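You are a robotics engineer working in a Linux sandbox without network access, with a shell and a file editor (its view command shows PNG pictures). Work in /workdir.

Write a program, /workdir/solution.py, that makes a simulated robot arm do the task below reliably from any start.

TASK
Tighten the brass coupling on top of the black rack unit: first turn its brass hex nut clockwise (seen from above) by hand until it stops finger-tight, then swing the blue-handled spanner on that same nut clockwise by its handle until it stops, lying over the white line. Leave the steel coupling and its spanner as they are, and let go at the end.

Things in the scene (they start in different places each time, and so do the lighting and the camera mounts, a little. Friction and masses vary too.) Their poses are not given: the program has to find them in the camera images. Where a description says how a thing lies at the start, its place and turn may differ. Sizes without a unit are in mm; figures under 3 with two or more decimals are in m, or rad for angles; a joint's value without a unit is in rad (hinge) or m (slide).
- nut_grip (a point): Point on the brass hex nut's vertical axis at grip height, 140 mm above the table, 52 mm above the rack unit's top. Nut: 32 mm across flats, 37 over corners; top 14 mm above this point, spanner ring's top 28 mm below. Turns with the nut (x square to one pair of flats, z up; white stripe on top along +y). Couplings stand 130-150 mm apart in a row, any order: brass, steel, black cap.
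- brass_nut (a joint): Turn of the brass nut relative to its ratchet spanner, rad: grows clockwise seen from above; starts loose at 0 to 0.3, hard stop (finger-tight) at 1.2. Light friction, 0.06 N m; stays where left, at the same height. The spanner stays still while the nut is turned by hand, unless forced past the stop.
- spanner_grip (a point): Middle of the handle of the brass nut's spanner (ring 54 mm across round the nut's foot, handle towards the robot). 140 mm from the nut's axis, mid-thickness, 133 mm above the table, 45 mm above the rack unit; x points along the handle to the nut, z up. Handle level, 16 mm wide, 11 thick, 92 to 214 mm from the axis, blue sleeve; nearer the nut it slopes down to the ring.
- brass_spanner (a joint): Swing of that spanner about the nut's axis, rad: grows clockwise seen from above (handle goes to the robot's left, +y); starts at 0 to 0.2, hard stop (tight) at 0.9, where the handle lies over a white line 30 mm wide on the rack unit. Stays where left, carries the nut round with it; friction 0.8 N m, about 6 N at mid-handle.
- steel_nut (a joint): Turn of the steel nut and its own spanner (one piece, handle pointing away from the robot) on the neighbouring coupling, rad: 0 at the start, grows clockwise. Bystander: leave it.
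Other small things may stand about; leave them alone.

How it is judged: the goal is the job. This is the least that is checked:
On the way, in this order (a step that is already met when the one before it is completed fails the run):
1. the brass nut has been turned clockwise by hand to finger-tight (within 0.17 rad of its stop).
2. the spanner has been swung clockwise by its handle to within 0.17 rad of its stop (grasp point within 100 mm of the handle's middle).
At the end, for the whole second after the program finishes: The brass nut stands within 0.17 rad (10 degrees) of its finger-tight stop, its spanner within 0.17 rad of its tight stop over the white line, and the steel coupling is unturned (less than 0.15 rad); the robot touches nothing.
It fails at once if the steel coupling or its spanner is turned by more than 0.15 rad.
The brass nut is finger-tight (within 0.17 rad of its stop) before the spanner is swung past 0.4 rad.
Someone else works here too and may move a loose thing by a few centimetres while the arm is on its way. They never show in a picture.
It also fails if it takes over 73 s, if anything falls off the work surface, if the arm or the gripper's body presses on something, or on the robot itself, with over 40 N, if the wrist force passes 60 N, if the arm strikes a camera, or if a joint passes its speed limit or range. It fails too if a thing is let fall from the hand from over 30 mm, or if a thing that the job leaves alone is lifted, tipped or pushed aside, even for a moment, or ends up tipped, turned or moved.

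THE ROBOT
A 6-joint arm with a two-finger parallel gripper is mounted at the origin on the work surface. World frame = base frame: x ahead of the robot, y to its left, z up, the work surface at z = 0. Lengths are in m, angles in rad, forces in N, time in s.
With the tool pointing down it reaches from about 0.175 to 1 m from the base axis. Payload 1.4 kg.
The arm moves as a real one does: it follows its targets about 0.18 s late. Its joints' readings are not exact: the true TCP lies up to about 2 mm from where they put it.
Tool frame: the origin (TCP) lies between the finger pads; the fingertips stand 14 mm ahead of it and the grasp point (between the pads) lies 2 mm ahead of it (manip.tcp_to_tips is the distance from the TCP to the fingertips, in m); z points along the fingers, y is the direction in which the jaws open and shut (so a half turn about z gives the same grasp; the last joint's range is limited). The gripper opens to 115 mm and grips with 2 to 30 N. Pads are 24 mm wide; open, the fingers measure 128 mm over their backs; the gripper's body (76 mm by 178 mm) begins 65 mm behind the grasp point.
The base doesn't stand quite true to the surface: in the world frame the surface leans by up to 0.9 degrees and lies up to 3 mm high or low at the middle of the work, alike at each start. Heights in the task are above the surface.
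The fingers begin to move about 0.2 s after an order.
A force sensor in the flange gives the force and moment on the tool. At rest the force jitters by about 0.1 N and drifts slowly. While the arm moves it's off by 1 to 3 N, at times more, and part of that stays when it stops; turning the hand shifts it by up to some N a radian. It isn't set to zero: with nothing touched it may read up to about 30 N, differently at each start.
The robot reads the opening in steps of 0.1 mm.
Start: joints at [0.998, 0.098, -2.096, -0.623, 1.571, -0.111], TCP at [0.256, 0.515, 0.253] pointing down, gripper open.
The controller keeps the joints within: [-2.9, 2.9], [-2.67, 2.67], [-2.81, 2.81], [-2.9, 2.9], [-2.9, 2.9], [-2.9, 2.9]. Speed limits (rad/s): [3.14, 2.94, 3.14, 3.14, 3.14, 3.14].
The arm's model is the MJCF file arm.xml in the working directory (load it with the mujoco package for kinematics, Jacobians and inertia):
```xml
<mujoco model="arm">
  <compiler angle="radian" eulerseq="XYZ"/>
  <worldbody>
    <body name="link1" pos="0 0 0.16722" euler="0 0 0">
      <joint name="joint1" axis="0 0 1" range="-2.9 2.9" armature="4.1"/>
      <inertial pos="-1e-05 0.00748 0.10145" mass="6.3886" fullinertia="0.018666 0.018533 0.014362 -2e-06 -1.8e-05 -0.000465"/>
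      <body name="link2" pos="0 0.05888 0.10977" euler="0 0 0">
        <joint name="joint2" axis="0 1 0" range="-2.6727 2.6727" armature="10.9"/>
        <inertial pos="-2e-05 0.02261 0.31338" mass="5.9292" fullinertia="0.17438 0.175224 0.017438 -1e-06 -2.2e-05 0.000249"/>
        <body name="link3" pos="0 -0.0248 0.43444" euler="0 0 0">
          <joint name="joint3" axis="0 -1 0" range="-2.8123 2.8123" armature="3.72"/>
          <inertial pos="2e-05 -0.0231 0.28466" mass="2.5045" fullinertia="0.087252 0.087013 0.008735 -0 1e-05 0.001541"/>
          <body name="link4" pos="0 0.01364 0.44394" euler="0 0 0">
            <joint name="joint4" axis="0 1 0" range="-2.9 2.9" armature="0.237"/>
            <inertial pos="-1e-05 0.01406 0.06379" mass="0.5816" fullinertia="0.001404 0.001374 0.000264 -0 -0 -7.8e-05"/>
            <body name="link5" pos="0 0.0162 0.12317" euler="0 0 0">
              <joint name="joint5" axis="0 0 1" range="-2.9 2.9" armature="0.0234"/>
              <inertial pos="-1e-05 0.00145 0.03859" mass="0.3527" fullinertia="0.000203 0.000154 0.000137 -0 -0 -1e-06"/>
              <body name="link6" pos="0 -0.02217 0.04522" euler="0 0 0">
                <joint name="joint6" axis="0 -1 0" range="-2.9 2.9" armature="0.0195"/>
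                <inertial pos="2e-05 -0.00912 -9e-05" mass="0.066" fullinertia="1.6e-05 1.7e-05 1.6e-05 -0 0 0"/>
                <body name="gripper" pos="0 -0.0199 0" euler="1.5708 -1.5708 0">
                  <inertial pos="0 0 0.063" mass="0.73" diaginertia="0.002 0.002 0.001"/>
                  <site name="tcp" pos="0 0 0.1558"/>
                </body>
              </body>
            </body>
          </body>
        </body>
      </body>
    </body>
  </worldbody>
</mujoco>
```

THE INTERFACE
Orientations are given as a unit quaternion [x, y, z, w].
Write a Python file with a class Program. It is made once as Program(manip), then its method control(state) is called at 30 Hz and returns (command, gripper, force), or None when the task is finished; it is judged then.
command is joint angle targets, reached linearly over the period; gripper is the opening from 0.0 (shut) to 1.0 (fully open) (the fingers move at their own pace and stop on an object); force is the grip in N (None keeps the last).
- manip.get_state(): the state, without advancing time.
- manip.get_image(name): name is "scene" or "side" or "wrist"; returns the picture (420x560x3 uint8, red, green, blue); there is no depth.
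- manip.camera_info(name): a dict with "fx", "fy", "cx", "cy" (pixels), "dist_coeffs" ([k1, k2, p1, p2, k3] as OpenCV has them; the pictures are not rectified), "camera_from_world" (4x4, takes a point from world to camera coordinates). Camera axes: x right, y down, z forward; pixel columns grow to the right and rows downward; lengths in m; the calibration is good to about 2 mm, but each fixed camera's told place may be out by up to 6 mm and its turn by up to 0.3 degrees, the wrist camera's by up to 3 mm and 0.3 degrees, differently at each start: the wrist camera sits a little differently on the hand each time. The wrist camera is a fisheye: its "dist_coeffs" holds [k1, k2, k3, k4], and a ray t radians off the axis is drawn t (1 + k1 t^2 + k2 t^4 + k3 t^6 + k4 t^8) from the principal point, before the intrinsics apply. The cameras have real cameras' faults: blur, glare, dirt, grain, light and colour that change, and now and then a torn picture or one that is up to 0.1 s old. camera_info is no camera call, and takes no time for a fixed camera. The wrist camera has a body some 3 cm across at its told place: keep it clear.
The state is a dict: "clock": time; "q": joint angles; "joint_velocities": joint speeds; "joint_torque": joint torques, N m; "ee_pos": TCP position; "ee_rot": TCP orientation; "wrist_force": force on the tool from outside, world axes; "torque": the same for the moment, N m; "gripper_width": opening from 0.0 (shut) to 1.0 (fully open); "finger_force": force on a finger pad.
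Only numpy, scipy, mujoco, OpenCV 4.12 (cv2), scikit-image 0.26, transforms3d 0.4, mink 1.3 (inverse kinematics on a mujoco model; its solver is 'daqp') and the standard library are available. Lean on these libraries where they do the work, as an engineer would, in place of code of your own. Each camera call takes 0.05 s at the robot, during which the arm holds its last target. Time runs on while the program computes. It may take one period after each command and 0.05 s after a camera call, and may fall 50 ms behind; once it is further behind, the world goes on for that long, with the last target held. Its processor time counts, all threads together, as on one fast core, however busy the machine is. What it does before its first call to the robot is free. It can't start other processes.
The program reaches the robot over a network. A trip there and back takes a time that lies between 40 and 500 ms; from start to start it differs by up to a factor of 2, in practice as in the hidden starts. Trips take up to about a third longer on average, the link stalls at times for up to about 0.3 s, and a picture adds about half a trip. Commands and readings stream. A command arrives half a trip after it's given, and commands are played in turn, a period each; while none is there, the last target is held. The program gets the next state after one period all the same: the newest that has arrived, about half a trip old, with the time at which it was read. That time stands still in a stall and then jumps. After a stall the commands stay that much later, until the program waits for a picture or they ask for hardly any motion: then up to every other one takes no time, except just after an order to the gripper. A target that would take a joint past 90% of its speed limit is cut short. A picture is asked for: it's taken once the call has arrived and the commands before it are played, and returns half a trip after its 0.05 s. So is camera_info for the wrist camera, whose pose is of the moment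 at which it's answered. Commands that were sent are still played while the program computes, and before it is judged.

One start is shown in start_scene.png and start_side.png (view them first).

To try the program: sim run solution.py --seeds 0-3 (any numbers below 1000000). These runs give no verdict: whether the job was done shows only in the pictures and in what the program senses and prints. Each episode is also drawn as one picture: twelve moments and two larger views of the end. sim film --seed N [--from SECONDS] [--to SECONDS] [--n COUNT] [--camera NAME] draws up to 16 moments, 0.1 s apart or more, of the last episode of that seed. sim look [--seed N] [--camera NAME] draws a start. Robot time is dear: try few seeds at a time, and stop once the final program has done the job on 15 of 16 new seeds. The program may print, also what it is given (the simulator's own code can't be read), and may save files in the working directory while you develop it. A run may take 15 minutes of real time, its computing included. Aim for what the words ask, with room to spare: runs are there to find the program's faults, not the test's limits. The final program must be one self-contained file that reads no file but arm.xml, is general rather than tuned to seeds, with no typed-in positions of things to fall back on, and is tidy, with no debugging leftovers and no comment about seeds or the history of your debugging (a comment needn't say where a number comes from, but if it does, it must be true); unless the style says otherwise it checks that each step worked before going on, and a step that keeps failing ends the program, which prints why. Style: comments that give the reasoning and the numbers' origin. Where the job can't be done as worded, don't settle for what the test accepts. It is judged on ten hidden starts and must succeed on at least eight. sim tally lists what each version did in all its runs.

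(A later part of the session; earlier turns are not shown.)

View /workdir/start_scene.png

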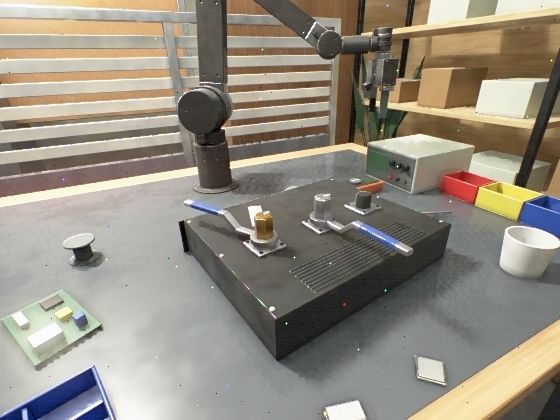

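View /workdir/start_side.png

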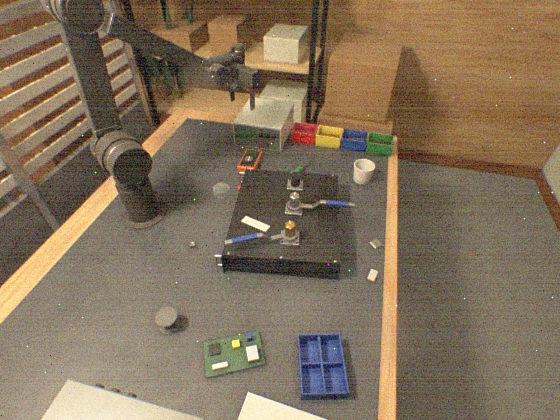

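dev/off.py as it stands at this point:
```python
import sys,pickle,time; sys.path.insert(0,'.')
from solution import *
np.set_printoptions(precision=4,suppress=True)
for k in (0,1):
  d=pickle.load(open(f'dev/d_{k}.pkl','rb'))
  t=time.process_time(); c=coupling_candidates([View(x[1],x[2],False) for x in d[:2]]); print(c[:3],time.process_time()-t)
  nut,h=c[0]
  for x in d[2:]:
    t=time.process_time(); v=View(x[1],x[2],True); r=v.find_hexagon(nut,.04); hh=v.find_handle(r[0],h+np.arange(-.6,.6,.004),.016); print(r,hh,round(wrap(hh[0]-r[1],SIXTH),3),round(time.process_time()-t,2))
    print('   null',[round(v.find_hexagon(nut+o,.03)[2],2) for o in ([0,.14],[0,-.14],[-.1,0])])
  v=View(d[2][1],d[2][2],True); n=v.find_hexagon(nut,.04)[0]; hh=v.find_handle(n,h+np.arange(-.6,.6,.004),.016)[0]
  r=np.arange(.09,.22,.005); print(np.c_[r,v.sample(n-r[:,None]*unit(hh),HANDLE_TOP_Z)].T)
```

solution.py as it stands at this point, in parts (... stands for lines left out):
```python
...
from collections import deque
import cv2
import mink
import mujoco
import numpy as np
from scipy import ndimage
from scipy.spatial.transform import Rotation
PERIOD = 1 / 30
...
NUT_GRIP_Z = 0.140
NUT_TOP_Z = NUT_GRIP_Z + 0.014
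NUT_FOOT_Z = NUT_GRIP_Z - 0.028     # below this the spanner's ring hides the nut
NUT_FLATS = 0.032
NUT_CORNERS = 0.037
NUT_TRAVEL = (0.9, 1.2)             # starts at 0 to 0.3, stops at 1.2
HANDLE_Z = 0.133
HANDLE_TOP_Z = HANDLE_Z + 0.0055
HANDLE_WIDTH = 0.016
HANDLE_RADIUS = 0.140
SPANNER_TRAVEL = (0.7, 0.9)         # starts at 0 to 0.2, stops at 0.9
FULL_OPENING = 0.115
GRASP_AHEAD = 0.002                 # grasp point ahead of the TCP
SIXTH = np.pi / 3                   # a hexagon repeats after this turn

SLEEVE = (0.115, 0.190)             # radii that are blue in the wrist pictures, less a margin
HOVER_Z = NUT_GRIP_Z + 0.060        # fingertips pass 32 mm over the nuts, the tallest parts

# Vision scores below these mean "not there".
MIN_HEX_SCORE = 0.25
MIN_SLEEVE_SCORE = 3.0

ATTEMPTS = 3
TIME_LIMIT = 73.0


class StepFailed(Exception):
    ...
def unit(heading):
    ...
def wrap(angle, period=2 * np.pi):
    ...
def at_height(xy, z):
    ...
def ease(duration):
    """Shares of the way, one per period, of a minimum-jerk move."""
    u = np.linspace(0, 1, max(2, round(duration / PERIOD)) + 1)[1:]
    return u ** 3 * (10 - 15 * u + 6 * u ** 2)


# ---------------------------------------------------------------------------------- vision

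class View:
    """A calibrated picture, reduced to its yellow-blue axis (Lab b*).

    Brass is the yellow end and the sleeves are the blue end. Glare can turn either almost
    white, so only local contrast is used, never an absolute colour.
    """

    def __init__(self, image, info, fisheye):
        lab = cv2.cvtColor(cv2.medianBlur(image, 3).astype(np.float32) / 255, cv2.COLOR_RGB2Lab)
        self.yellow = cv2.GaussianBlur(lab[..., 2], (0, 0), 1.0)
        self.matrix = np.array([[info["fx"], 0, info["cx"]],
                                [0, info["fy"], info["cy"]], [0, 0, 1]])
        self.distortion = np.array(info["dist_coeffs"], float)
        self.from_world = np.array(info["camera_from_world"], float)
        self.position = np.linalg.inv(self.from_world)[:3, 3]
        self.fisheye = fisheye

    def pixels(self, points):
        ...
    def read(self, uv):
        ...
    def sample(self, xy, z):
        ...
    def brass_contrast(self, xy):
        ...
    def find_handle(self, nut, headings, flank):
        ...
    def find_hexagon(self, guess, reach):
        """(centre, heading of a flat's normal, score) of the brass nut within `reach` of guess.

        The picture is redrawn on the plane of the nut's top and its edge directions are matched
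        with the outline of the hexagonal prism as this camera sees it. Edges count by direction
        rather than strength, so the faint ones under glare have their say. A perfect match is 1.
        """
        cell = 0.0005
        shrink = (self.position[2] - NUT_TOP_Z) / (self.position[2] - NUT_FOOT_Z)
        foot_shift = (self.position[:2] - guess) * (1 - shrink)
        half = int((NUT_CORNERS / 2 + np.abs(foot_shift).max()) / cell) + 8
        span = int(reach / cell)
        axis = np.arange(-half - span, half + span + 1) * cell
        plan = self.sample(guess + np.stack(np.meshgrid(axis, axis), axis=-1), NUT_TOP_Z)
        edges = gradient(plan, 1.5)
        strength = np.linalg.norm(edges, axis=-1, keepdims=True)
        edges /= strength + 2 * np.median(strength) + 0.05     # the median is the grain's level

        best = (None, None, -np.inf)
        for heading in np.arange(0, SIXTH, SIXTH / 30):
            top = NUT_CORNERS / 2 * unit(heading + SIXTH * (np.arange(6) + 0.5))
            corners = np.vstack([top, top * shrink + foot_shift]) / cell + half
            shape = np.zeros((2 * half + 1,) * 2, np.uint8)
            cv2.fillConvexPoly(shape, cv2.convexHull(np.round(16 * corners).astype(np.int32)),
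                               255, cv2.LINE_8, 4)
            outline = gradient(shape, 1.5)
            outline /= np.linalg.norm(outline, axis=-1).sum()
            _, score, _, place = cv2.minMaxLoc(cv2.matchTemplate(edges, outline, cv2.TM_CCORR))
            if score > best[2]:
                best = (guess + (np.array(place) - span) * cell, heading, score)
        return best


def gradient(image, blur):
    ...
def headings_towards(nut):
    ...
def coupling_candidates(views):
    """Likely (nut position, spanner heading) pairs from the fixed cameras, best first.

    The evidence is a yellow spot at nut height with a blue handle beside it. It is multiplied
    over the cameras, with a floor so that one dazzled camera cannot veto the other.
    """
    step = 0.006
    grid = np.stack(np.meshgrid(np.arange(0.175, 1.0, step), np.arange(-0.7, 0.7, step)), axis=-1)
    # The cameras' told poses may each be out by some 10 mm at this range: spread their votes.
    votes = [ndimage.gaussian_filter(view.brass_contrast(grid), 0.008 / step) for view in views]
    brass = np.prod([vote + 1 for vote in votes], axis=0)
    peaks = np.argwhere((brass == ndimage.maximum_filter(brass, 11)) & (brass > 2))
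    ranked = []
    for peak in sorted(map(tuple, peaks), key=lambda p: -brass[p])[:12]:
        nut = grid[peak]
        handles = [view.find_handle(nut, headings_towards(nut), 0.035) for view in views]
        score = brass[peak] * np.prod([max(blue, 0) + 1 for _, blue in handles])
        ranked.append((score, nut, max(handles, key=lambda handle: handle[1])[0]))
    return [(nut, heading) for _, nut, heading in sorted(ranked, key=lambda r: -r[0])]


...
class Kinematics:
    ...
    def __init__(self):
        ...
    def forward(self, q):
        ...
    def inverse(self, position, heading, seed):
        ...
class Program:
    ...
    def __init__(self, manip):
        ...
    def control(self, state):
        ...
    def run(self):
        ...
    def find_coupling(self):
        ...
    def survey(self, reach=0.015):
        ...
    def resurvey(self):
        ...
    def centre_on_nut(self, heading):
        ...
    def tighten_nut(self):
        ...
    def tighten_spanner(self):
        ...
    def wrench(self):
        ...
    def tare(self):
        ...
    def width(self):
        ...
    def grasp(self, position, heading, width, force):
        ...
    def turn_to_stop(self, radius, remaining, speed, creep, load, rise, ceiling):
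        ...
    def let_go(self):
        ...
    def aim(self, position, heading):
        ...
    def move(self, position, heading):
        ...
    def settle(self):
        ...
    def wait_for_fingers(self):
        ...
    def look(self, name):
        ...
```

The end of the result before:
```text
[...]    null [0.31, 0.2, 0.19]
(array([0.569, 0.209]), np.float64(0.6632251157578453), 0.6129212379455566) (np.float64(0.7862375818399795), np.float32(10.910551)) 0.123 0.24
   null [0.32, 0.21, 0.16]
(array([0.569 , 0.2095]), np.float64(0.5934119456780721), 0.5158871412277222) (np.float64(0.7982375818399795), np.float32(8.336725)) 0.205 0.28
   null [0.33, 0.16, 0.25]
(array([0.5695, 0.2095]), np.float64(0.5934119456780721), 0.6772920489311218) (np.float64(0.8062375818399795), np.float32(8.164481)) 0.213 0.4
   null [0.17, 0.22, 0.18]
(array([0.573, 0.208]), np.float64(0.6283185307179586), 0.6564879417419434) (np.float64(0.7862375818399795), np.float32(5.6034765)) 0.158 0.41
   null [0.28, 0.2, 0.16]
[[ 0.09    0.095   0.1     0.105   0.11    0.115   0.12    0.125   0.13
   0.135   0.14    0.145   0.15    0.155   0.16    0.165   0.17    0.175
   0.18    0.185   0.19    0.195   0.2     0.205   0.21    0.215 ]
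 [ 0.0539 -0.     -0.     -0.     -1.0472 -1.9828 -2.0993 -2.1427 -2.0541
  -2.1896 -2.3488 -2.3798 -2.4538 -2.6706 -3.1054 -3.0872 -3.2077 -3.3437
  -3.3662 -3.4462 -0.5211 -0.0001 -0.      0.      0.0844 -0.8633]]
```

```bash
cd /workdir; python - <<'E'
s=open('solution.py').read()
s=s.replace('''reduced to its yellow-blue axis (Lab b*).

    Brass is the yellow end and the sleeves are the blue end. Glare can turn either almost
    white, so only local contrast is used, never an absolute colour.''','''reduced to "yellowness": red minus blue, in grey levels.

    Brass is high and the sleeves are low. Glare bleaches them to cream and pale cyan, which
    this difference still separates from white. Only local contrast is used, never a fixed colour.''')
s=s.replace('''        lab = cv2.cvtColor(cv2.medianBlur(image, 3).astype(np.float32) / 255, cv2.COLOR_RGB2Lab)
        self.yellow = cv2.GaussianBlur(lab[..., 2], (0, 0), 1.0)''','''        rgb = cv2.medianBlur(image, 3).astype(np.float32)       # the median removes hot pixels
        self.yellow = cv2.GaussianBlur(rgb[..., 0] - rgb[..., 2], (0, 0), 1.0)''')
s=s.replace("(0.115, 0.190)","(0.115, 0.185)").replace("+ 0.05     # the","+ 0.1      # the").replace("MIN_HEX_SCORE = 0.25","MIN_HEX_SCORE = 0.38").replace("MIN_SLEEVE_SCORE = 3.0","MIN_SLEEVE_SCORE = 4.0")
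s=s.replace("vote + 1 for","vote + 2 for").replace("(brass > 2)","(brass > 8)").replace("max(blue, 0) + 1","max(blue, 0) + 2")
open('solution.py','w').write(s)
E
python dev/off.py
cat > dev/log.py <<'E'

import pickle, os
_P=Program
class Program(_P):
    def __init__(s,m):
        s.L=[];s.V=[];s.phase=''
        super().__init__(m)
    def look(s,name):
        global View
        V=View
        def rec(image,info,fisheye):
            s.V.append((name,image,info,s.state['clock'],s.nut,s.spanner)); return V(image,info,fisheye)
        View=rec
        try: return super().look(name)
        finally: View=V
    def control(s,st):
        r=super().control(st)
        s.L.append((st,s.q.copy(),s.position,s.heading,s.opening,s.wrenches[-1]-s.zero))
        if r is None:
            tag='%d_%d'%(1000*s.nut[0],1000*s.nut[1]); print('log',tag)
            pickle.dump((s.L,s.V),open('dev/r_%s.pkl'%tag,'wb'))
        return r
E
cat solution.py dev/log.py > dev/run.py; sim run dev/run.py --seeds 0-1
```

```text
[(array([0.703, 0.074]), np.float64(0.42487693873023646)), (array([0.925, 0.404]), np.float64(-0.548213565582794)), (array([0.655, 0.56 ]), np.float64(-0.6526323804487055))] 0.27692969199999995
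(array([0.6985, 0.0675]), np.float64(0.3141592653589793), 0.9054126739501953) (np.float64(0.33687693873023694), np.float32(70.89343)) 0.023 0.28
   null [0.37, 0.28, 0.29]
(array([0.6985, 0.0675]), np.float64(0.3141592653589793), 0.8968411684036255) (np.float64(0.33687693873023694), np.float32(71.28136)) 0.023 0.25
   null [0.31, 0.23, 0.25]
(array([0.699 , 0.0675]), np.float64(0.3141592653589793), 0.8462231159210205) (np.float64(0.34087693873023694), np.float32(71.44537)) 0.027 0.26
   null [0.35, 0.3, 0.3]
(array([0.6995, 0.0685]), np.float64(0.24434609527920614), 0.8469840884208679) (np.float64(0.35287693873023696), np.float32(46.726505)) 0.109 0.4
   null [0.33, 0.29, 0.29]
(array([0.7  , 0.065]), np.float64(0.2792526803190927), 0.8709344863891602) (np.float64(0.388876938730237), np.float32(0.8176875)) 0.11 0.39
   null [0.27, 0.21, 0.24]
[[  0.09     0.095    0.1      0.105    0.11     0.115    0.12     0.125
    0.13     0.135    0.14     0.145    0.15     0.155    0.16     0.165
    0.17     0.175    0.18     0.185    0.19     0.195    0.2      0.205
    0.21     0.215 ]
 [-13.7367 -14.4512 -10.0533  -9.4453 -39.1139 -90.527  -91.9736 -93.7283
  -94.6917 -94.8845 -95.8988 -95.3969 -96.7202 -96.2011 -96.0357 -95.5978
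  -94.4585 -93.5801 -93.8067 -92.0134 -42.0694 -11.5221  -9.8375  -9.6615
   -1.0375  -7.0327]]
[(array([0.571, 0.206]), np.float64(0.7862375818399789)), (array([0.931, 0.548]), np.float64(-0.1079943351516025)), (array([0.637, 0.566]), np.float64(0.4064474279076632))] 0.23278648099999977
(array([0.569 , 0.2085]), np.float64(0.6632251157578453), 0.5045657157897949) (np.float64(0.7822375818399795), np.float32(14.277569)) 0.119 0.26
   null [0.33, 0.21, 0.19]
(array([0.569, 0.209]), np.float64(0.6632251157578453), 0.6026449799537659) (np.float64(0.7862375818399795), np.float32(43.920826)) 0.123 0.27
   null [0.28, 0.19, 0.17]
(array([0.569 , 0.2095]), np.float64(0.5934119456780721), 0.5146077871322632) (np.float64(0.7942375818399795), np.float32(38.3779)) 0.201 0.26
   null [0.25, 0.17, 0.24]
(array([0.5695, 0.2095]), np.float64(0.5585053606381855), 0.6493399143218994) (np.float64(0.8022375818399795), np.float32(35.67285)) 0.244 0.41
   null [0.2, 0.23, 0.25]
(array([0.573, 0.208]), np.float64(0.6283185307179586), 0.6585170030593872) (np.float64(0.7822375818399795), np.float32(29.733318)) 0.154 0.4
   null [0.26, 0.22, 0.16]
[[  0.09     0.095    0.1      0.105    0.11     0.115    0.12     0.125
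    0.13     0.135    0.14     0.145    0.15     0.155    0.16     0.165
    0.17     0.175    0.18     0.185    0.19     0.195    0.2      0.205
    0.21     0.215 ]
 [  0.0965   0.       0.      -0.0004  -5.6857 -13.5011 -14.0941 -14.6936
  -14.9836 -15.2323 -16.2761 -16.9984 -17.0042 -19.2515 -20.643  -20.9251
  -21.9031 -22.8913 -22.3038 -22.2981  -3.4927  -0.0005   0.       0.
    0.1906  -2.7159]]
seed 0: ran (44.99 s, 0.84 s of it while the program computed)
  peaks (forces smoothed over 0.04 s; joint_speed as a share of its limit): {'wrist_N': 31.21, 'joint_speed': 0.61}
  printed:
    Survey: nut [0.5705 0.2075], flats 0.63 (match 0.66), spanner 0.782 (contrast 22.3)
    Centring: shift 4.1 mm, camera error 3.0 mm, matches [0.48 0.69]
    Grip: 31.9 mm, side force 2.5 N
    Turn: load 0.27 against 0.02 running, 0.46 at rest
    Survey: nut [0.5705 0.2075], flats 0.66 (match 0.63), spanner 0.790 (contrast 27.7)
    Nut: held True, hand turned 1.05, stop felt True, seen to have turned 1.01 in all
    Grip: 15.9 mm, side force -0.3 N
    Turn: load 12.71 against 3.70 running, 25.46 at rest
    Survey: nut [0.569  0.2105], flats 0.87 (match 0.62), spanner -0.046 (contrast 14.7)
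    Spanner: held True, hand swung 0.86, stop felt True, seen to have swung 0.84 in all
    Done: the nut is finger-tight and the spanner is at its stop.
    log 571_211
seed 1: ran (44.66 s, 0.77 s of it while the program computed)
  peaks (forces smoothed over 0.04 s; joint_speed as a share of its limit): {'wrist_N': 21.9, 'joint_speed': 0.58}
  printed:
    Survey: nut [0.698  0.0665], flats 0.28 (match 0.93), spanner 0.341 (contrast 72.7)
    Centring: shift 3.8 mm, camera error 3.3 mm, matches [0.85 0.88]
    Grip: 31.9 mm, side force 5.2 N
    Turn: load 0.24 against 0.01 running, 0.49 at rest
    Survey: nut [0.6983 0.0668], flats 0.17 (match 0.88), spanner 0.341 (contrast 72.6)
    Nut: held True, hand turned 1.14, stop felt True, seen to have turned 1.15 in all
    Grip: 15.9 mm, side force 2.1 N
    Turn: load 13.73 against 5.71 running, 23.81 at rest
    Survey: nut [0.7003 0.0693], flats 0.38 (match 0.88), spanner -0.507 (contrast 48.6)
    Spanner: held True, hand swung 0.86, stop felt True, seen to have swung 0.85 in all
    Done: the nut is finger-tight and the spanner is at its stop.
    log 701_67
seed 0 drawn, picture: /workdir/pics/film_5_0.png
seed 1 drawn, picture: /workdir/pics/film_5_1.png
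2 run
```

View /workdir/pics/film_5_1.png

```bash
cd /workdir; cat > dev/tr.py <<'E'
import sys,pickle,numpy as np
from scipy.spatial.transform import Rotation
np.set_printoptions(precision=2,suppress=True,linewidth=200)
L,V=pickle.load(open(sys.argv[1],'rb'))
for i,(st,q,p,h,o,w) in enumerate(L):
    if p is not None and p[2]<0.145 and i%4==0:
        x=Rotation.from_quat(st['ee_rot']).apply([1,0,0])
        print('%.2f cmd %.3f act %.3f w %.1f ff %.1f'%(st['clock'],h,np.arctan2(x[1],x[0]),st['gripper_width']*115,st['finger_force']),w,(st['ee_pos']-p)*1e3)
E
python dev/tr.py dev/r_571_211.pkl
```

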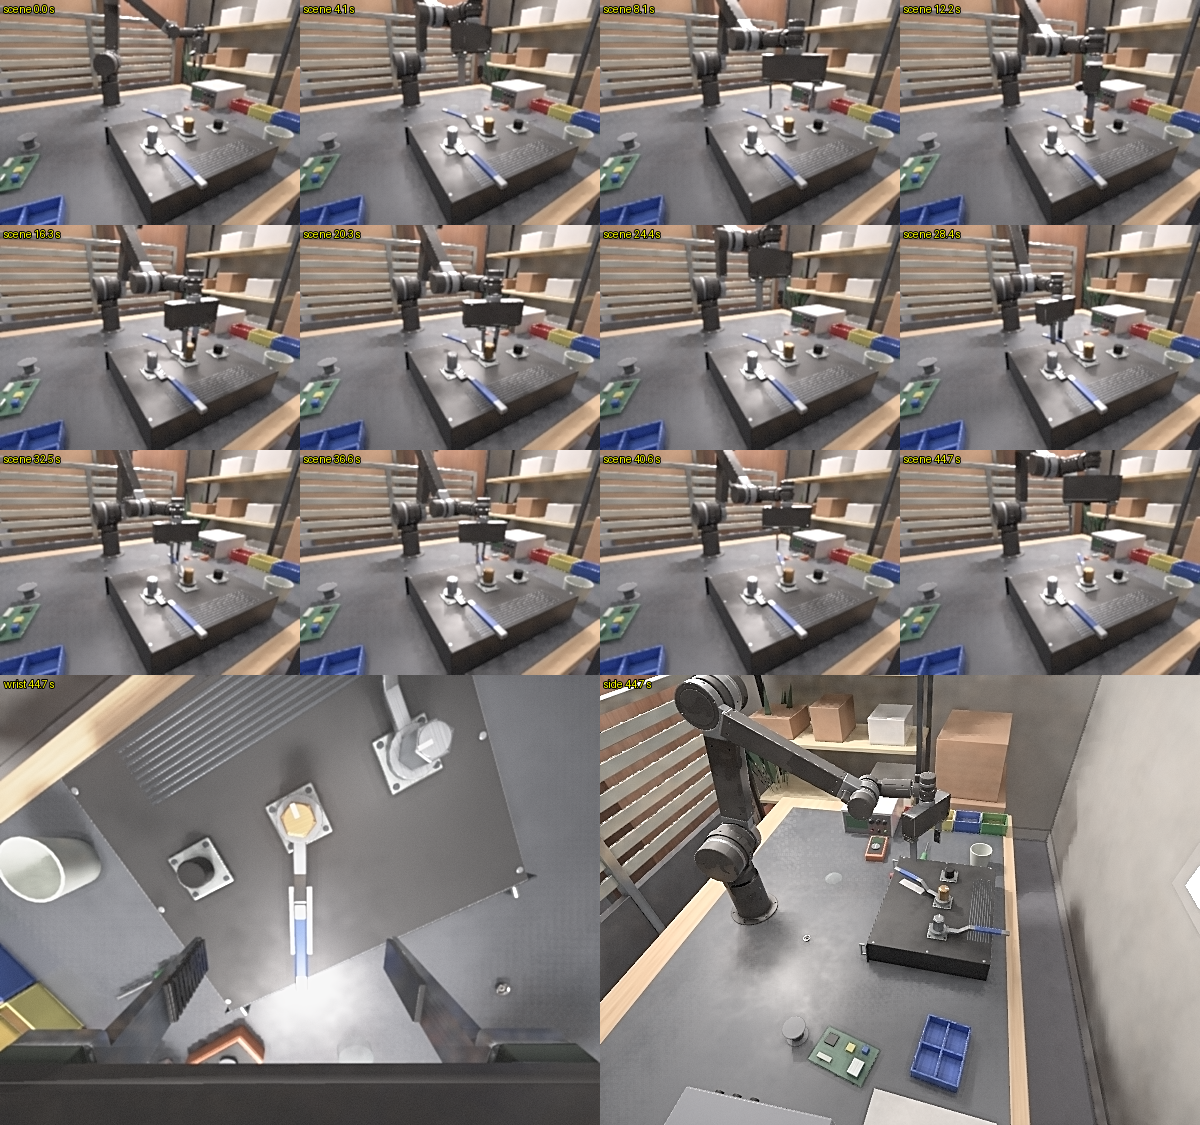

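```text
13.02 cmd 1.152 act 1.152 w 62.0 ff 0.0 [-0.17  0.76  0.33  0.    0.01  0.  ] [-0.1  -0.03 19.07]
13.15 cmd 1.152 act 1.152 w 62.0 ff 0.0 [0.38 0.51 0.15 0.01 0.   0.  ] [-0.12 -0.03 13.47]
13.28 cmd 1.152 act 1.152 w 62.0 ff 0.0 [ 0.01 -0.28  0.54  0.01 -0.01  0.  ] [-0.11 -0.03  7.98]
13.41 cmd 1.152 act 1.152 w 62.0 ff 0.0 [ 0.54 -0.33  0.07  0.02  0.01 -0.01] [-0.07 -0.02  4.39]
13.55 cmd 1.152 act 1.152 w 62.0 ff 0.0 [ 0.67 -0.61 -0.03  0.02  0.01 -0.01] [0.01 0.   2.64]
13.68 cmd 1.152 act 1.152 w 62.0 ff 0.0 [ 0.12  0.22 -0.15  0.   -0.01  0.  ] [0.12 0.03 2.44]
13.80 cmd 1.152 act 1.152 w 62.0 ff 0.0 [-0.23  0.12 -0.19 -0.   -0.    0.  ] [0.15 0.03 2.44]
13.95 cmd 1.152 act 1.152 w 62.0 ff 0.0 [-0.09 -0.26 -0.25  0.   -0.01 -0.  ] [0.07 0.02 2.24]
14.09 cmd 1.152 act 1.152 w 49.8 ff 0.0 [-0.   -0.01 -0.11  0.    0.    0.  ] [0.03 0.01 2.09]
14.21 cmd 1.152 act 1.152 w 31.9 ff 8.9 [ 2.69  8.34  2.98 -1.55  0.55  0.02] [ 0.11 -0.1   2.09]
14.35 cmd 1.152 act 1.152 w 31.9 ff 12.0 [ 0.45  2.56 -0.11 -0.23  0.05  0.03] [ 0.2  -0.09  2.07]
14.49 cmd 1.152 act 1.152 w 31.9 ff 12.0 [ 0.59  2.56  0.   -0.23  0.04  0.03] [ 0.2  -0.09  2.07]
14.62 cmd 1.150 act 1.152 w 31.9 ff 12.0 [ 0.4   2.58  0.08 -0.22  0.04  0.03] [ 0.2  -0.09  2.07]
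14.75 cmd 1.138 act 1.152 w 31.9 ff 12.0 [ 0.38  2.46 -0.1  -0.23  0.05  0.03] [ 0.19 -0.09  2.06]
14.88 cmd 1.109 act 1.151 w 31.9 ff 12.0 [ 0.45  2.6   0.01 -0.23  0.05 -0.05] [ 0.19 -0.09  2.06]
15.02 cmd 1.061 act 1.145 w 31.9 ff 12.0 [ 0.32  2.6   0.17 -0.27  0.1  -0.05] [ 0.19 -0.09  2.06]
15.13 cmd 0.995 act 1.130 w 31.9 ff 12.0 [ 0.46  2.44 -0.19 -0.36  0.08 -0.07] [ 0.19 -0.08  2.06]
15.28 cmd 0.912 act 1.094 w 31.9 ff 12.0 [ 0.72  3.61  0.03 -0.48  0.1  -0.06] [ 0.19 -0.08  2.07]
15.42 cmd 0.819 act 1.038 w 31.9 ff 12.0 [ 0.49  2.96 -0.83 -0.5   0.15 -0.06] [ 0.18 -0.07  2.06]
15.56 cmd 0.719 act 0.966 w 31.9 ff 12.0 [ 0.72  3.28 -0.37 -0.55  0.21 -0.07] [ 0.17 -0.07  2.06]
15.68 cmd 0.621 act 0.888 w 31.9 ff 12.0 [ 2.21  2.85 -0.18 -0.53  0.25 -0.06] [ 0.17 -0.06  2.06]
15.82 cmd 0.530 act 0.794 w 31.9 ff 12.0 [ 1.74  2.3  -0.85 -0.63  0.21 -0.07] [ 0.15 -0.05  2.06]
15.96 cmd 0.451 act 0.690 w 31.9 ff 12.0 [ 2.1   1.94 -0.66 -0.55  0.15 -0.06] [ 0.11 -0.02  2.04]
16.08 cmd 0.389 act 0.601 w 32.0 ff 12.1 [ 2.49  2.71 -1.19 -0.56  0.14 -0.05] [0.08 0.01 2.02]
16.22 cmd 0.346 act 0.513 w 32.0 ff 12.1 [ 2.21  2.39 -1.43 -0.49  0.13 -0.04] [0.05 0.04 2.  ]
16.35 cmd 0.322 act 0.439 w 32.0 ff 12.1 [ 2.47  2.57 -1.65 -0.5   0.17 -0.04] [0.02 0.06 1.99]
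16.48 cmd 0.313 act 0.385 w 32.0 ff 12.1 [ 3.27  1.95 -1.59 -0.48  0.21 -0.02] [-0.    0.09  1.98]
16.62 cmd 0.312 act 0.345 w 32.0 ff 12.1 [ 3.08  2.07 -1.32 -0.48  0.21 -0.03] [-0.01  0.1   1.98]
16.74 cmd 0.296 act 0.325 w 32.0 ff 12.1 [ 3.48  1.95 -1.45 -0.48  0.23 -0.02] [-0.02  0.11  1.97]
16.89 cmd 0.280 act 0.315 w 32.0 ff 12.1 [ 3.92  2.76 -1.43 -0.55  0.24 -0.02] [-0.02  0.12  1.97]
17.02 cmd 0.264 act 0.306 w 32.0 ff 12.1 [ 3.62  2.74 -1.62 -0.58  0.24 -0.03] [-0.02  0.12  1.97]
17.15 cmd 0.248 act 0.292 w 32.0 ff 12.1 [ 3.49  2.54 -1.92 -0.62  0.26 -0.02] [-0.03  0.13  1.97]
17.27 cmd 0.232 act 0.278 w 32.0 ff 12.1 [ 3.63  2.99 -1.79 -0.64  0.22 -0.02] [-0.03  0.14  1.97]
17.43 cmd 0.216 act 0.259 w 32.0 ff 12.1 [ 3.53  3.04 -1.47 -0.67  0.22 -0.02] [-0.03  0.15  1.97]
17.56 cmd 0.200 act 0.243 w 32.0 ff 12.1 [ 3.82  3.07 -0.92 -0.67  0.28 -0.03] [-0.05  0.16  1.96]
17.66 cmd 0.184 act 0.231 w 32.0 ff 12.1 [ 3.87  2.73 -1.49 -0.67  0.28 -0.02] [-0.05  0.17  1.96]
17.82 cmd 0.168 act 0.212 w 32.0 ff 12.1 [ 4.16  2.93 -1.88 -0.66  0.3  -0.02] [-0.05  0.17  1.96]
17.94 cmd 0.152 act 0.197 w 32.0 ff 12.1 [ 4.53  2.69 -2.04 -0.67  0.31 -0.02] [-0.05  0.18  1.96]
18.08 cmd 0.136 act 0.180 w 32.0 ff 12.1 [ 5.03  2.17 -1.85 -0.53  0.33 -0.02] [-0.06  0.18  1.94]
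18.22 cmd 0.120 act 0.164 w 32.0 ff 12.1 [ 4.32  2.54 -1.73 -0.5   0.32 -0.02] [-0.06  0.18  1.95]
18.35 cmd 0.104 act 0.148 w 32.0 ff 12.1 [ 4.95  2.17 -1.84 -0.41  0.33 -0.02] [-0.07  0.19  1.93]
18.45 cmd 0.088 act 0.136 w 32.0 ff 12.1 [ 4.57  1.76 -1.78 -0.37  0.33 -0.01] [-0.07  0.19  1.94]
18.62 cmd 0.072 act 0.118 w 32.0 ff 12.1 [ 4.75  1.06 -1.76 -0.32  0.33 -0.01] [-0.07  0.19  1.94]
18.73 cmd 0.056 act 0.109 w 32.0 ff 12.0 [ 4.87  0.99 -1.35 -0.12  0.37 -0.28] [-0.1   0.21  1.91]
18.88 cmd 0.056 act 0.093 w 32.2 ff 12.0 [ 4.79  1.49 -2.86 -0.03  0.23 -0.45] [-0.18  0.24  1.87]
19.01 cmd 0.056 act 0.078 w 32.3 ff 12.0 [ 3.22  1.76 -2.59  0.02  0.   -0.45] [-0.23  0.24  1.83]
19.14 cmd 0.056 act 0.063 w 32.6 ff 12.0 [ 2.77  1.3  -3.3   0.1  -0.1  -0.43] [-0.28  0.25  1.8 ]
19.27 cmd 0.056 act 0.058 w 32.7 ff 12.0 [ 3.23  0.34 -2.55  0.2  -0.03 -0.44] [-0.27  0.24  1.8 ]
19.42 cmd 0.056 act 0.057 w 32.7 ff 12.0 [ 2.91  0.03 -2.92  0.29 -0.1  -0.47] [-0.28  0.23  1.79]
19.53 cmd 0.056 act 0.056 w 32.7 ff 12.0 [ 2.5  -0.41 -2.9   0.36 -0.17 -0.44] [-0.28  0.22  1.79]
19.68 cmd 0.056 act 0.056 w 32.7 ff 12.0 [ 2.46 -0.99 -2.98  0.46 -0.19 -0.45] [-0.28  0.21  1.79]
19.80 cmd 0.056 act 0.053 w 42.5 ff 0.0 [ 4.77  2.42  0.15 -0.1   0.17  0.05] [-0.03 -0.79  1.7 ]
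19.95 cmd 0.056 act 0.053 w 59.2 ff 0.0 [ 4.75  2.82 -0.01 -0.1   0.17  0.05] [ 0.1  -1.13  1.62]
26.54 cmd 0.790 act 0.790 w 46.0 ff 0.0 [ 0.31  0.11  0.17  0.    0.   -0.  ] [-0.06  0.01 38.56]
26.68 cmd 0.790 act 0.790 w 46.0 ff 0.0 [-0.06 -0.62 -0.48  0.01 -0.   -0.  ] [-0.1   0.   33.56]
26.80 cmd 0.790 act 0.790 w 46.0 ff 0.0 [-0.86 -0.15 -0.44 -0.   -0.   -0.  ] [-0.12 -0.   27.67]
26.92 cmd 0.790 act 0.790 w 46.0 ff 0.0 [ 0.13 -0.23  0.24 -0.01 -0.01 -0.  ] [-0.16 -0.01 20.13]
26.92 cmd 0.790 act 0.790 w 46.0 ff 0.0 [ 0.13 -0.23  0.24 -0.01 -0.01 -0.  ] [-0.16 -0.01 20.18]
27.19 cmd 0.790 act 0.790 w 46.0 ff 0.0 [-0.56 -0.3  -0.81  0.01 -0.01  0.  ] [-0.13 -0.01  6.08]
27.33 cmd 0.790 act 0.790 w 46.0 ff 0.0 [ 0.11  0.14  0.41  0.   -0.   -0.  ] [-0.05 -0.    3.19]
27.48 cmd 0.790 act 0.790 w 46.0 ff 0.0 [-0.13 -0.12 -0.28  0.    0.    0.  ] [0.15 0.02 2.58]
27.62 cmd 0.790 act 0.790 w 46.0 ff 0.0 [-0.   -0.18  0.    0.01 -0.    0.  ] [0.2  0.02 2.51]
27.74 cmd 0.790 act 0.790 w 46.0 ff 0.0 [-0.23 -0.    0.13 -0.01 -0.01 -0.01] [0.14 0.01 2.35]
27.88 cmd 0.790 act 0.790 w 46.0 ff 0.0 [-0.22 -0.15  0.22  0.01 -0.01 -0.  ] [0.06 0.01 2.15]
28.02 cmd 0.790 act 0.790 w 42.6 ff 0.0 [-0.15 -0.28  0.16  0.   -0.01 -0.01] [0.03 0.   2.06]
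28.12 cmd 0.790 act 0.790 w 27.6 ff 0.0 [ 0.04 -0.16  0.21  0.   -0.   -0.  ] [0.01 0.   2.04]
28.27 cmd 0.790 act 0.790 w 15.9 ff 20.0 [ 0.41 -0.03  0.74 -0.06  0.09  0.13] [ 0.1  -0.14  2.05]
28.41 cmd 0.790 act 0.790 w 15.9 ff 20.0 [ 0.01  0.06 -0.06 -0.06  0.03  0.14] [ 0.1  -0.14  2.04]
28.42 cmd 0.790 act 0.790 w 15.9 ff 20.0 [-0.06 -0.26 -0.23 -0.06  0.02  0.14] [ 0.1  -0.15  2.04]
28.68 cmd 0.789 act 0.790 w 15.9 ff 20.0 [-0.24  0.12 -0.24 -0.08 -0.03  0.13] [ 0.24 -0.28  2.04]
28.78 cmd 0.784 act 0.790 w 15.9 ff 20.0 [-0.32  0.06 -0.22 -0.07 -0.04  0.14] [ 0.71 -0.75  2.04]
28.94 cmd 0.774 act 0.790 w 15.9 ff 20.0 [-0.32  0.17 -0.32 -0.09 -0.06  0.13] [ 1.65 -1.71  2.04]
29.07 cmd 0.759 act 0.789 w 15.9 ff 20.0 [-0.03  0.87 -0.12 -0.18  0.04  0.04] [ 3.15 -3.26  2.04]
29.20 cmd 0.737 act 0.785 w 15.9 ff 20.0 [ 1.2   3.54  1.13 -0.61  0.26 -0.35] [ 5.21 -5.49  2.05]
29.32 cmd 0.709 act 0.777 w 15.9 ff 20.1 [-2.09  3.07 -4.91 -0.43 -0.32 -0.47] [ 7.28 -7.87  2.01]
29.47 cmd 0.675 act 0.762 w 15.9 ff 20.0 [ 0.76  3.81 -1.29 -0.71  0.12 -0.29] [ 8.64 -9.84  2.02]
29.61 cmd 0.636 act 0.741 w 15.9 ff 20.0 [ 1.58  4.29  1.   -0.92  0.24 -0.14] [  9.8  -11.89   2.01]
29.74 cmd 0.592 act 0.714 w 15.9 ff 20.0 [ 2.76  5.63  1.24 -1.04  0.39 -0.08] [ 10.8  -14.08   2.01]
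29.88 cmd 0.544 act 0.682 w 15.9 ff 20.0 [ 2.8   5.54  1.83 -1.06  0.42 -0.08] [ 11.42 -16.18   1.99]
30.01 cmd 0.495 act 0.644 w 15.9 ff 20.0 [ 3.27  6.08  2.33 -1.11  0.52 -0.08] [ 11.56 -17.98   1.96]
30.14 cmd 0.445 act 0.602 w 15.9 ff 20.0 [ 3.21  6.03  1.12 -1.14  0.64 -0.08] [ 11.22 -19.38   1.93]
30.15 cmd 0.396 act 0.599 w 15.9 ff 20.0 [ 2.96  5.87  1.82 -1.14  0.64 -0.07] [ 13.82 -25.35   1.93]
30.40 cmd 0.349 act 0.510 w 15.9 ff 20.0 [ 5.95  6.69  3.69 -1.21  0.94 -0.08] [  9.63 -20.96   1.86]
30.53 cmd 0.305 act 0.473 w 15.9 ff 20.0 [ 6.16  7.15  3.94 -1.26  1.09 -0.05] [  9.11 -22.16   1.84]
30.68 cmd 0.265 act 0.428 w 15.9 ff 20.0 [ 6.78  6.1   4.53 -1.15  1.23 -0.14] [  7.94 -21.88   1.79]
30.80 cmd 0.231 act 0.384 w 15.9 ff 20.0 [ 8.16  5.76  5.62 -1.19  1.39 -0.12] [  6.65 -20.84   1.75]
30.93 cmd 0.203 act 0.341 w 15.9 ff 20.0 [10.23  6.51  7.35 -1.17  1.72 -0.13] [  5.34 -19.07   1.72]
31.07 cmd 0.181 act 0.293 w 15.9 ff 20.0 [23.73  5.9  23.09 -1.06  4.07 -0.14] [  3.78 -15.76   1.79]
31.20 cmd 0.166 act 0.258 w 15.9 ff 20.0 [23.39  5.53 21.51 -1.01  3.89 -0.19] [  2.8  -13.21   1.74]
31.35 cmd 0.156 act 0.221 w 15.9 ff 20.0 [23.87  5.38 22.15 -0.91  3.94 -0.24] [ 1.82 -9.71  1.7 ]
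31.48 cmd 0.152 act 0.197 w 15.9 ff 20.0 [23.79  4.9  21.62 -0.88  3.91 -0.24] [ 1.2  -7.14  1.67]
31.61 cmd 0.150 act 0.177 w 15.9 ff 20.0 [23.72  4.79 21.57 -0.82  3.89 -0.29] [ 0.7  -4.65  1.64]
31.73 cmd 0.149 act 0.165 w 15.9 ff 20.0 [23.53  4.58 21.33 -0.82  3.84 -0.27] [ 0.42 -3.2   1.63]
31.82 cmd 0.144 act 0.158 w 15.9 ff 20.0 [24.18  4.65 21.18 -0.8   3.84 -0.29] [ 0.38 -3.05  1.62]
32.01 cmd 0.138 act 0.151 w 15.9 ff 20.0 [23.81  4.36 21.36 -0.77  3.86 -0.31] [ 0.33 -2.85  1.61]
32.14 cmd 0.133 act 0.149 w 15.9 ff 20.1 [23.97  4.48 21.37 -0.75  3.88 -0.32] [ 0.39 -3.34  1.61]
32.27 cmd 0.128 act 0.145 w 15.9 ff 20.1 [23.91  4.6  21.8  -0.75  3.85 -0.31] [ 0.41 -3.71  1.61]
32.38 cmd 0.122 act 0.142 w 15.9 ff 20.1 [23.77  4.46 21.14 -0.75  3.79 -0.31] [ 0.43 -3.93  1.6 ]
32.53 cmd 0.117 act 0.136 w 15.9 ff 20.1 [23.72  4.49 21.36 -0.75  3.78 -0.33] [ 0.4  -3.88  1.6 ]
32.66 cmd 0.112 act 0.131 w 15.9 ff 20.1 [23.86  4.91 21.14 -0.74  3.78 -0.33] [ 0.39 -3.94  1.59]
32.80 cmd 0.106 act 0.125 w 15.9 ff 20.1 [23.52  4.49 20.84 -0.72  3.77 -0.34] [ 0.36 -3.92  1.58]
32.94 cmd 0.101 act 0.120 w 15.9 ff 20.1 [23.17  4.36 20.95 -0.7   3.76 -0.35] [ 0.34 -3.89  1.57]
33.08 cmd 0.096 act 0.114 w 15.9 ff 20.1 [23.78  4.14 20.55 -0.69  3.77 -0.35] [ 0.32 -3.91  1.56]
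33.20 cmd 0.090 act 0.109 w 15.9 ff 20.1 [23.86  4.18 20.62 -0.68  3.77 -0.35] [ 0.3  -3.97  1.56]
33.34 cmd 0.085 act 0.104 w 15.9 ff 20.1 [23.99  4.27 20.5  -0.67  3.76 -0.36] [ 0.28 -3.95  1.55]
33.44 cmd 0.080 act 0.100 w 15.9 ff 20.1 [23.78  4.11 20.43 -0.65  3.75 -0.36] [ 0.28 -4.15  1.54]
33.59 cmd 0.074 act 0.094 w 15.9 ff 20.1 [23.68  4.   20.61 -0.65  3.73 -0.37] [ 0.25 -4.08  1.54]
33.73 cmd 0.069 act 0.088 w 15.9 ff 20.1 [23.27  3.95 20.39 -0.67  3.68 -0.35] [ 0.22 -4.09  1.53]
33.88 cmd 0.064 act 0.082 w 15.9 ff 20.1 [23.31  4.5  19.73 -0.66  3.64 -0.36] [ 0.19 -4.06  1.52]
33.99 cmd 0.058 act 0.078 w 15.9 ff 20.1 [23.15  4.59 19.84 -0.66  3.62 -0.36] [ 0.18 -4.17  1.52]
34.14 cmd 0.053 act 0.072 w 15.9 ff 20.1 [23.14  4.43 19.67 -0.64  3.62 -0.37] [ 0.15 -4.1   1.51]
34.27 cmd 0.048 act 0.066 w 15.9 ff 20.1 [23.12  4.23 19.66 -0.63  3.61 -0.37] [ 0.13 -4.12  1.5 ]
34.38 cmd 0.042 act 0.062 w 15.9 ff 20.1 [22.98  4.33 19.49 -0.63  3.61 -0.36] [ 0.12 -4.27  1.49]
34.39 cmd 0.037 act 0.062 w 15.9 ff 20.1 [22.83  4.3  19.8  -0.63  3.6  -0.37] [ 0.14 -4.97  1.49]
34.67 cmd 0.032 act 0.050 w 15.9 ff 20.1 [22.85  3.6  18.98 -0.59  3.58 -0.38] [ 0.06 -4.17  1.48]
34.80 cmd 0.026 act 0.045 w 15.9 ff 20.1 [22.77  3.63 19.38 -0.59  3.57 -0.39] [ 0.04 -4.23  1.47]
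34.95 cmd 0.021 act 0.039 w 15.9 ff 20.1 [22.92  4.04 19.32 -0.58  3.56 -0.4 ] [ 0.02 -4.16  1.46]
35.08 cmd 0.016 act 0.034 w 16.0 ff 20.1 [22.94  3.92 19.36 -0.58  3.55 -0.4 ] [-0.   -4.22  1.45]
35.21 cmd 0.010 act 0.029 w 16.0 ff 20.1 [22.28  3.87 18.63 -0.61  3.46 -0.37] [-0.03 -4.26  1.45]
35.34 cmd 0.005 act 0.024 w 16.0 ff 20.1 [22.28  3.98 18.02 -0.61  3.45 -0.38] [-0.06 -4.29  1.44]
35.47 cmd -0.000 act 0.019 w 16.0 ff 20.1 [21.7   4.45 18.37 -0.6   3.44 -0.39] [-0.08 -4.35  1.43]
35.62 cmd -0.006 act 0.013 w 16.0 ff 20.1 [21.93  3.97 18.27 -0.58  3.42 -0.38] [-0.11 -4.27  1.42]
35.74 cmd -0.011 act 0.008 w 16.0 ff 20.1 [21.8   3.89 18.53 -0.57  3.41 -0.39] [-0.13 -4.33  1.41]
35.85 cmd -0.016 act 0.003 w 16.0 ff 20.1 [21.56  3.67 18.08 -0.57  3.38 -0.4 ] [-0.15 -4.48  1.41]
36.00 cmd -0.022 act -0.003 w 16.0 ff 20.1 [21.91  3.84 17.37 -0.55  3.38 -0.4 ] [-0.17 -4.41  1.4 ]
36.11 cmd -0.027 act -0.007 w 16.0 ff 20.1 [21.8   3.73 17.62 -0.55  3.37 -0.41] [-0.2  -4.56  1.39]
36.27 cmd -0.032 act -0.014 w 16.0 ff 20.1 [21.93  3.53 17.62 -0.53  3.36 -0.41] [-0.22 -4.39  1.38]
36.40 cmd -0.038 act -0.019 w 16.0 ff 20.1 [21.69  3.32 18.01 -0.53  3.34 -0.41] [-0.25 -4.45  1.37]
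36.54 cmd -0.043 act -0.024 w 16.0 ff 20.1 [21.73  3.61 17.62 -0.52  3.32 -0.42] [-0.27 -4.42  1.37]
36.67 cmd -0.048 act -0.030 w 16.0 ff 20.1 [21.67  3.59 17.47 -0.51  3.3  -0.43] [-0.29 -4.43  1.36]
36.82 cmd -0.054 act -0.035 w 16.0 ff 20.1 [21.64  3.78 17.23 -0.51  3.29 -0.42] [-0.32 -4.4   1.35]
36.94 cmd -0.059 act -0.040 w 16.0 ff 20.1 [21.85  3.29 17.08 -0.49  3.28 -0.43] [-0.34 -4.46  1.34]
37.07 cmd -0.064 act -0.045 w 16.0 ff 20.1 [21.59  3.66 17.15 -0.49  3.27 -0.43] [-0.37 -4.52  1.33]
37.20 cmd -0.070 act -0.051 w 16.0 ff 20.1 [21.51  4.15 16.86 -0.5   3.26 -0.43] [-0.39 -4.53  1.32]
37.33 cmd -0.075 act -0.056 w 16.0 ff 20.1 [21.14  3.72 16.32 -0.54  3.18 -0.41] [-0.43 -4.56  1.32]
37.47 cmd -0.080 act -0.061 w 16.0 ff 20.1 [20.9   3.6  16.43 -0.52  3.16 -0.41] [-0.46 -4.58  1.31]
37.59 cmd -0.086 act -0.066 w 16.0 ff 20.2 [17.63  8.01 11.27 -1.2   2.57 -0.5 ] [-0.5  -5.01  1.27]
37.75 cmd -0.091 act -0.073 w 16.1 ff 20.4 [14.95 13.02  7.03 -2.    2.12 -0.6 ] [-0.56 -5.7   1.25]
37.88 cmd -0.091 act -0.079 w 16.2 ff 20.4 [13.04 16.32  3.82 -2.63  1.8  -0.56] [-0.5  -5.66  1.22]
38.02 cmd -0.091 act -0.085 w 16.3 ff 20.4 [10.92 20.13  0.62 -3.35  1.43 -0.53] [-0.43 -5.62  1.17]
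38.11 cmd -0.091 act -0.089 w 16.3 ff 20.4 [ 9.77 22.95 -1.82 -3.83  1.2  -0.5 ] [-0.39 -5.59  1.14]
38.27 cmd -0.091 act -0.094 w 16.4 ff 20.4 [ 8.95 25.59 -3.82 -4.29  0.96 -0.48] [-0.34 -5.56  1.1 ]
38.42 cmd -0.091 act -0.095 w 16.4 ff 20.4 [ 9.33 25.54 -3.67 -4.28  1.02 -0.48] [-0.33 -5.56  1.1 ]
38.53 cmd -0.091 act -0.095 w 16.4 ff 20.4 [ 9.25 25.4  -3.66 -4.28  1.   -0.49] [-0.33 -5.56  1.1 ]
38.66 cmd -0.091 act -0.095 w 16.4 ff 20.4 [ 9.16 25.34 -3.66 -4.29  1.   -0.49] [-0.33 -5.56  1.1 ]
38.80 cmd -0.091 act -0.095 w 16.4 ff 20.4 [ 9.28 25.44 -3.58 -4.29  1.   -0.48] [-0.33 -5.56  1.1 ]
38.93 cmd -0.091 act -0.095 w 16.4 ff 20.4 [ 9.2  25.45 -3.37 -4.28  1.01 -0.49] [-0.33 -5.56  1.1 ]
39.06 cmd -0.091 act -0.095 w 16.4 ff 20.4 [ 9.37 25.51 -3.52 -4.28  1.   -0.48] [-0.33 -5.56  1.1 ]
39.21 cmd -0.091 act -0.095 w 16.4 ff 20.4 [ 9.24 25.46 -3.64 -4.28  1.   -0.48] [-0.33 -5.56  1.1 ]
39.34 cmd -0.091 act -0.096 w 17.1 ff 9.0 [13.14 18.38  1.15 -3.14  1.74 -0.19] [-0.3  -5.34  1.15]
39.48 cmd -0.091 act -0.093 w 33.8 ff 0.0 [ 3.64  1.01  0.1  -0.05  0.15  0.05] [-1.34 -0.65  1.55]
39.59 cmd -0.091 act -0.091 w 43.5 ff 0.0 [ 4.42  1.09  0.34 -0.05  0.16  0.04] [-1.45  0.16  0.89]
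39.73 cmd -0.091 act -0.091 w 44.4 ff 0.0 [ 4.37  1.25  0.04 -0.04  0.16  0.04] [ -0.84   0.44 -10.96]
```

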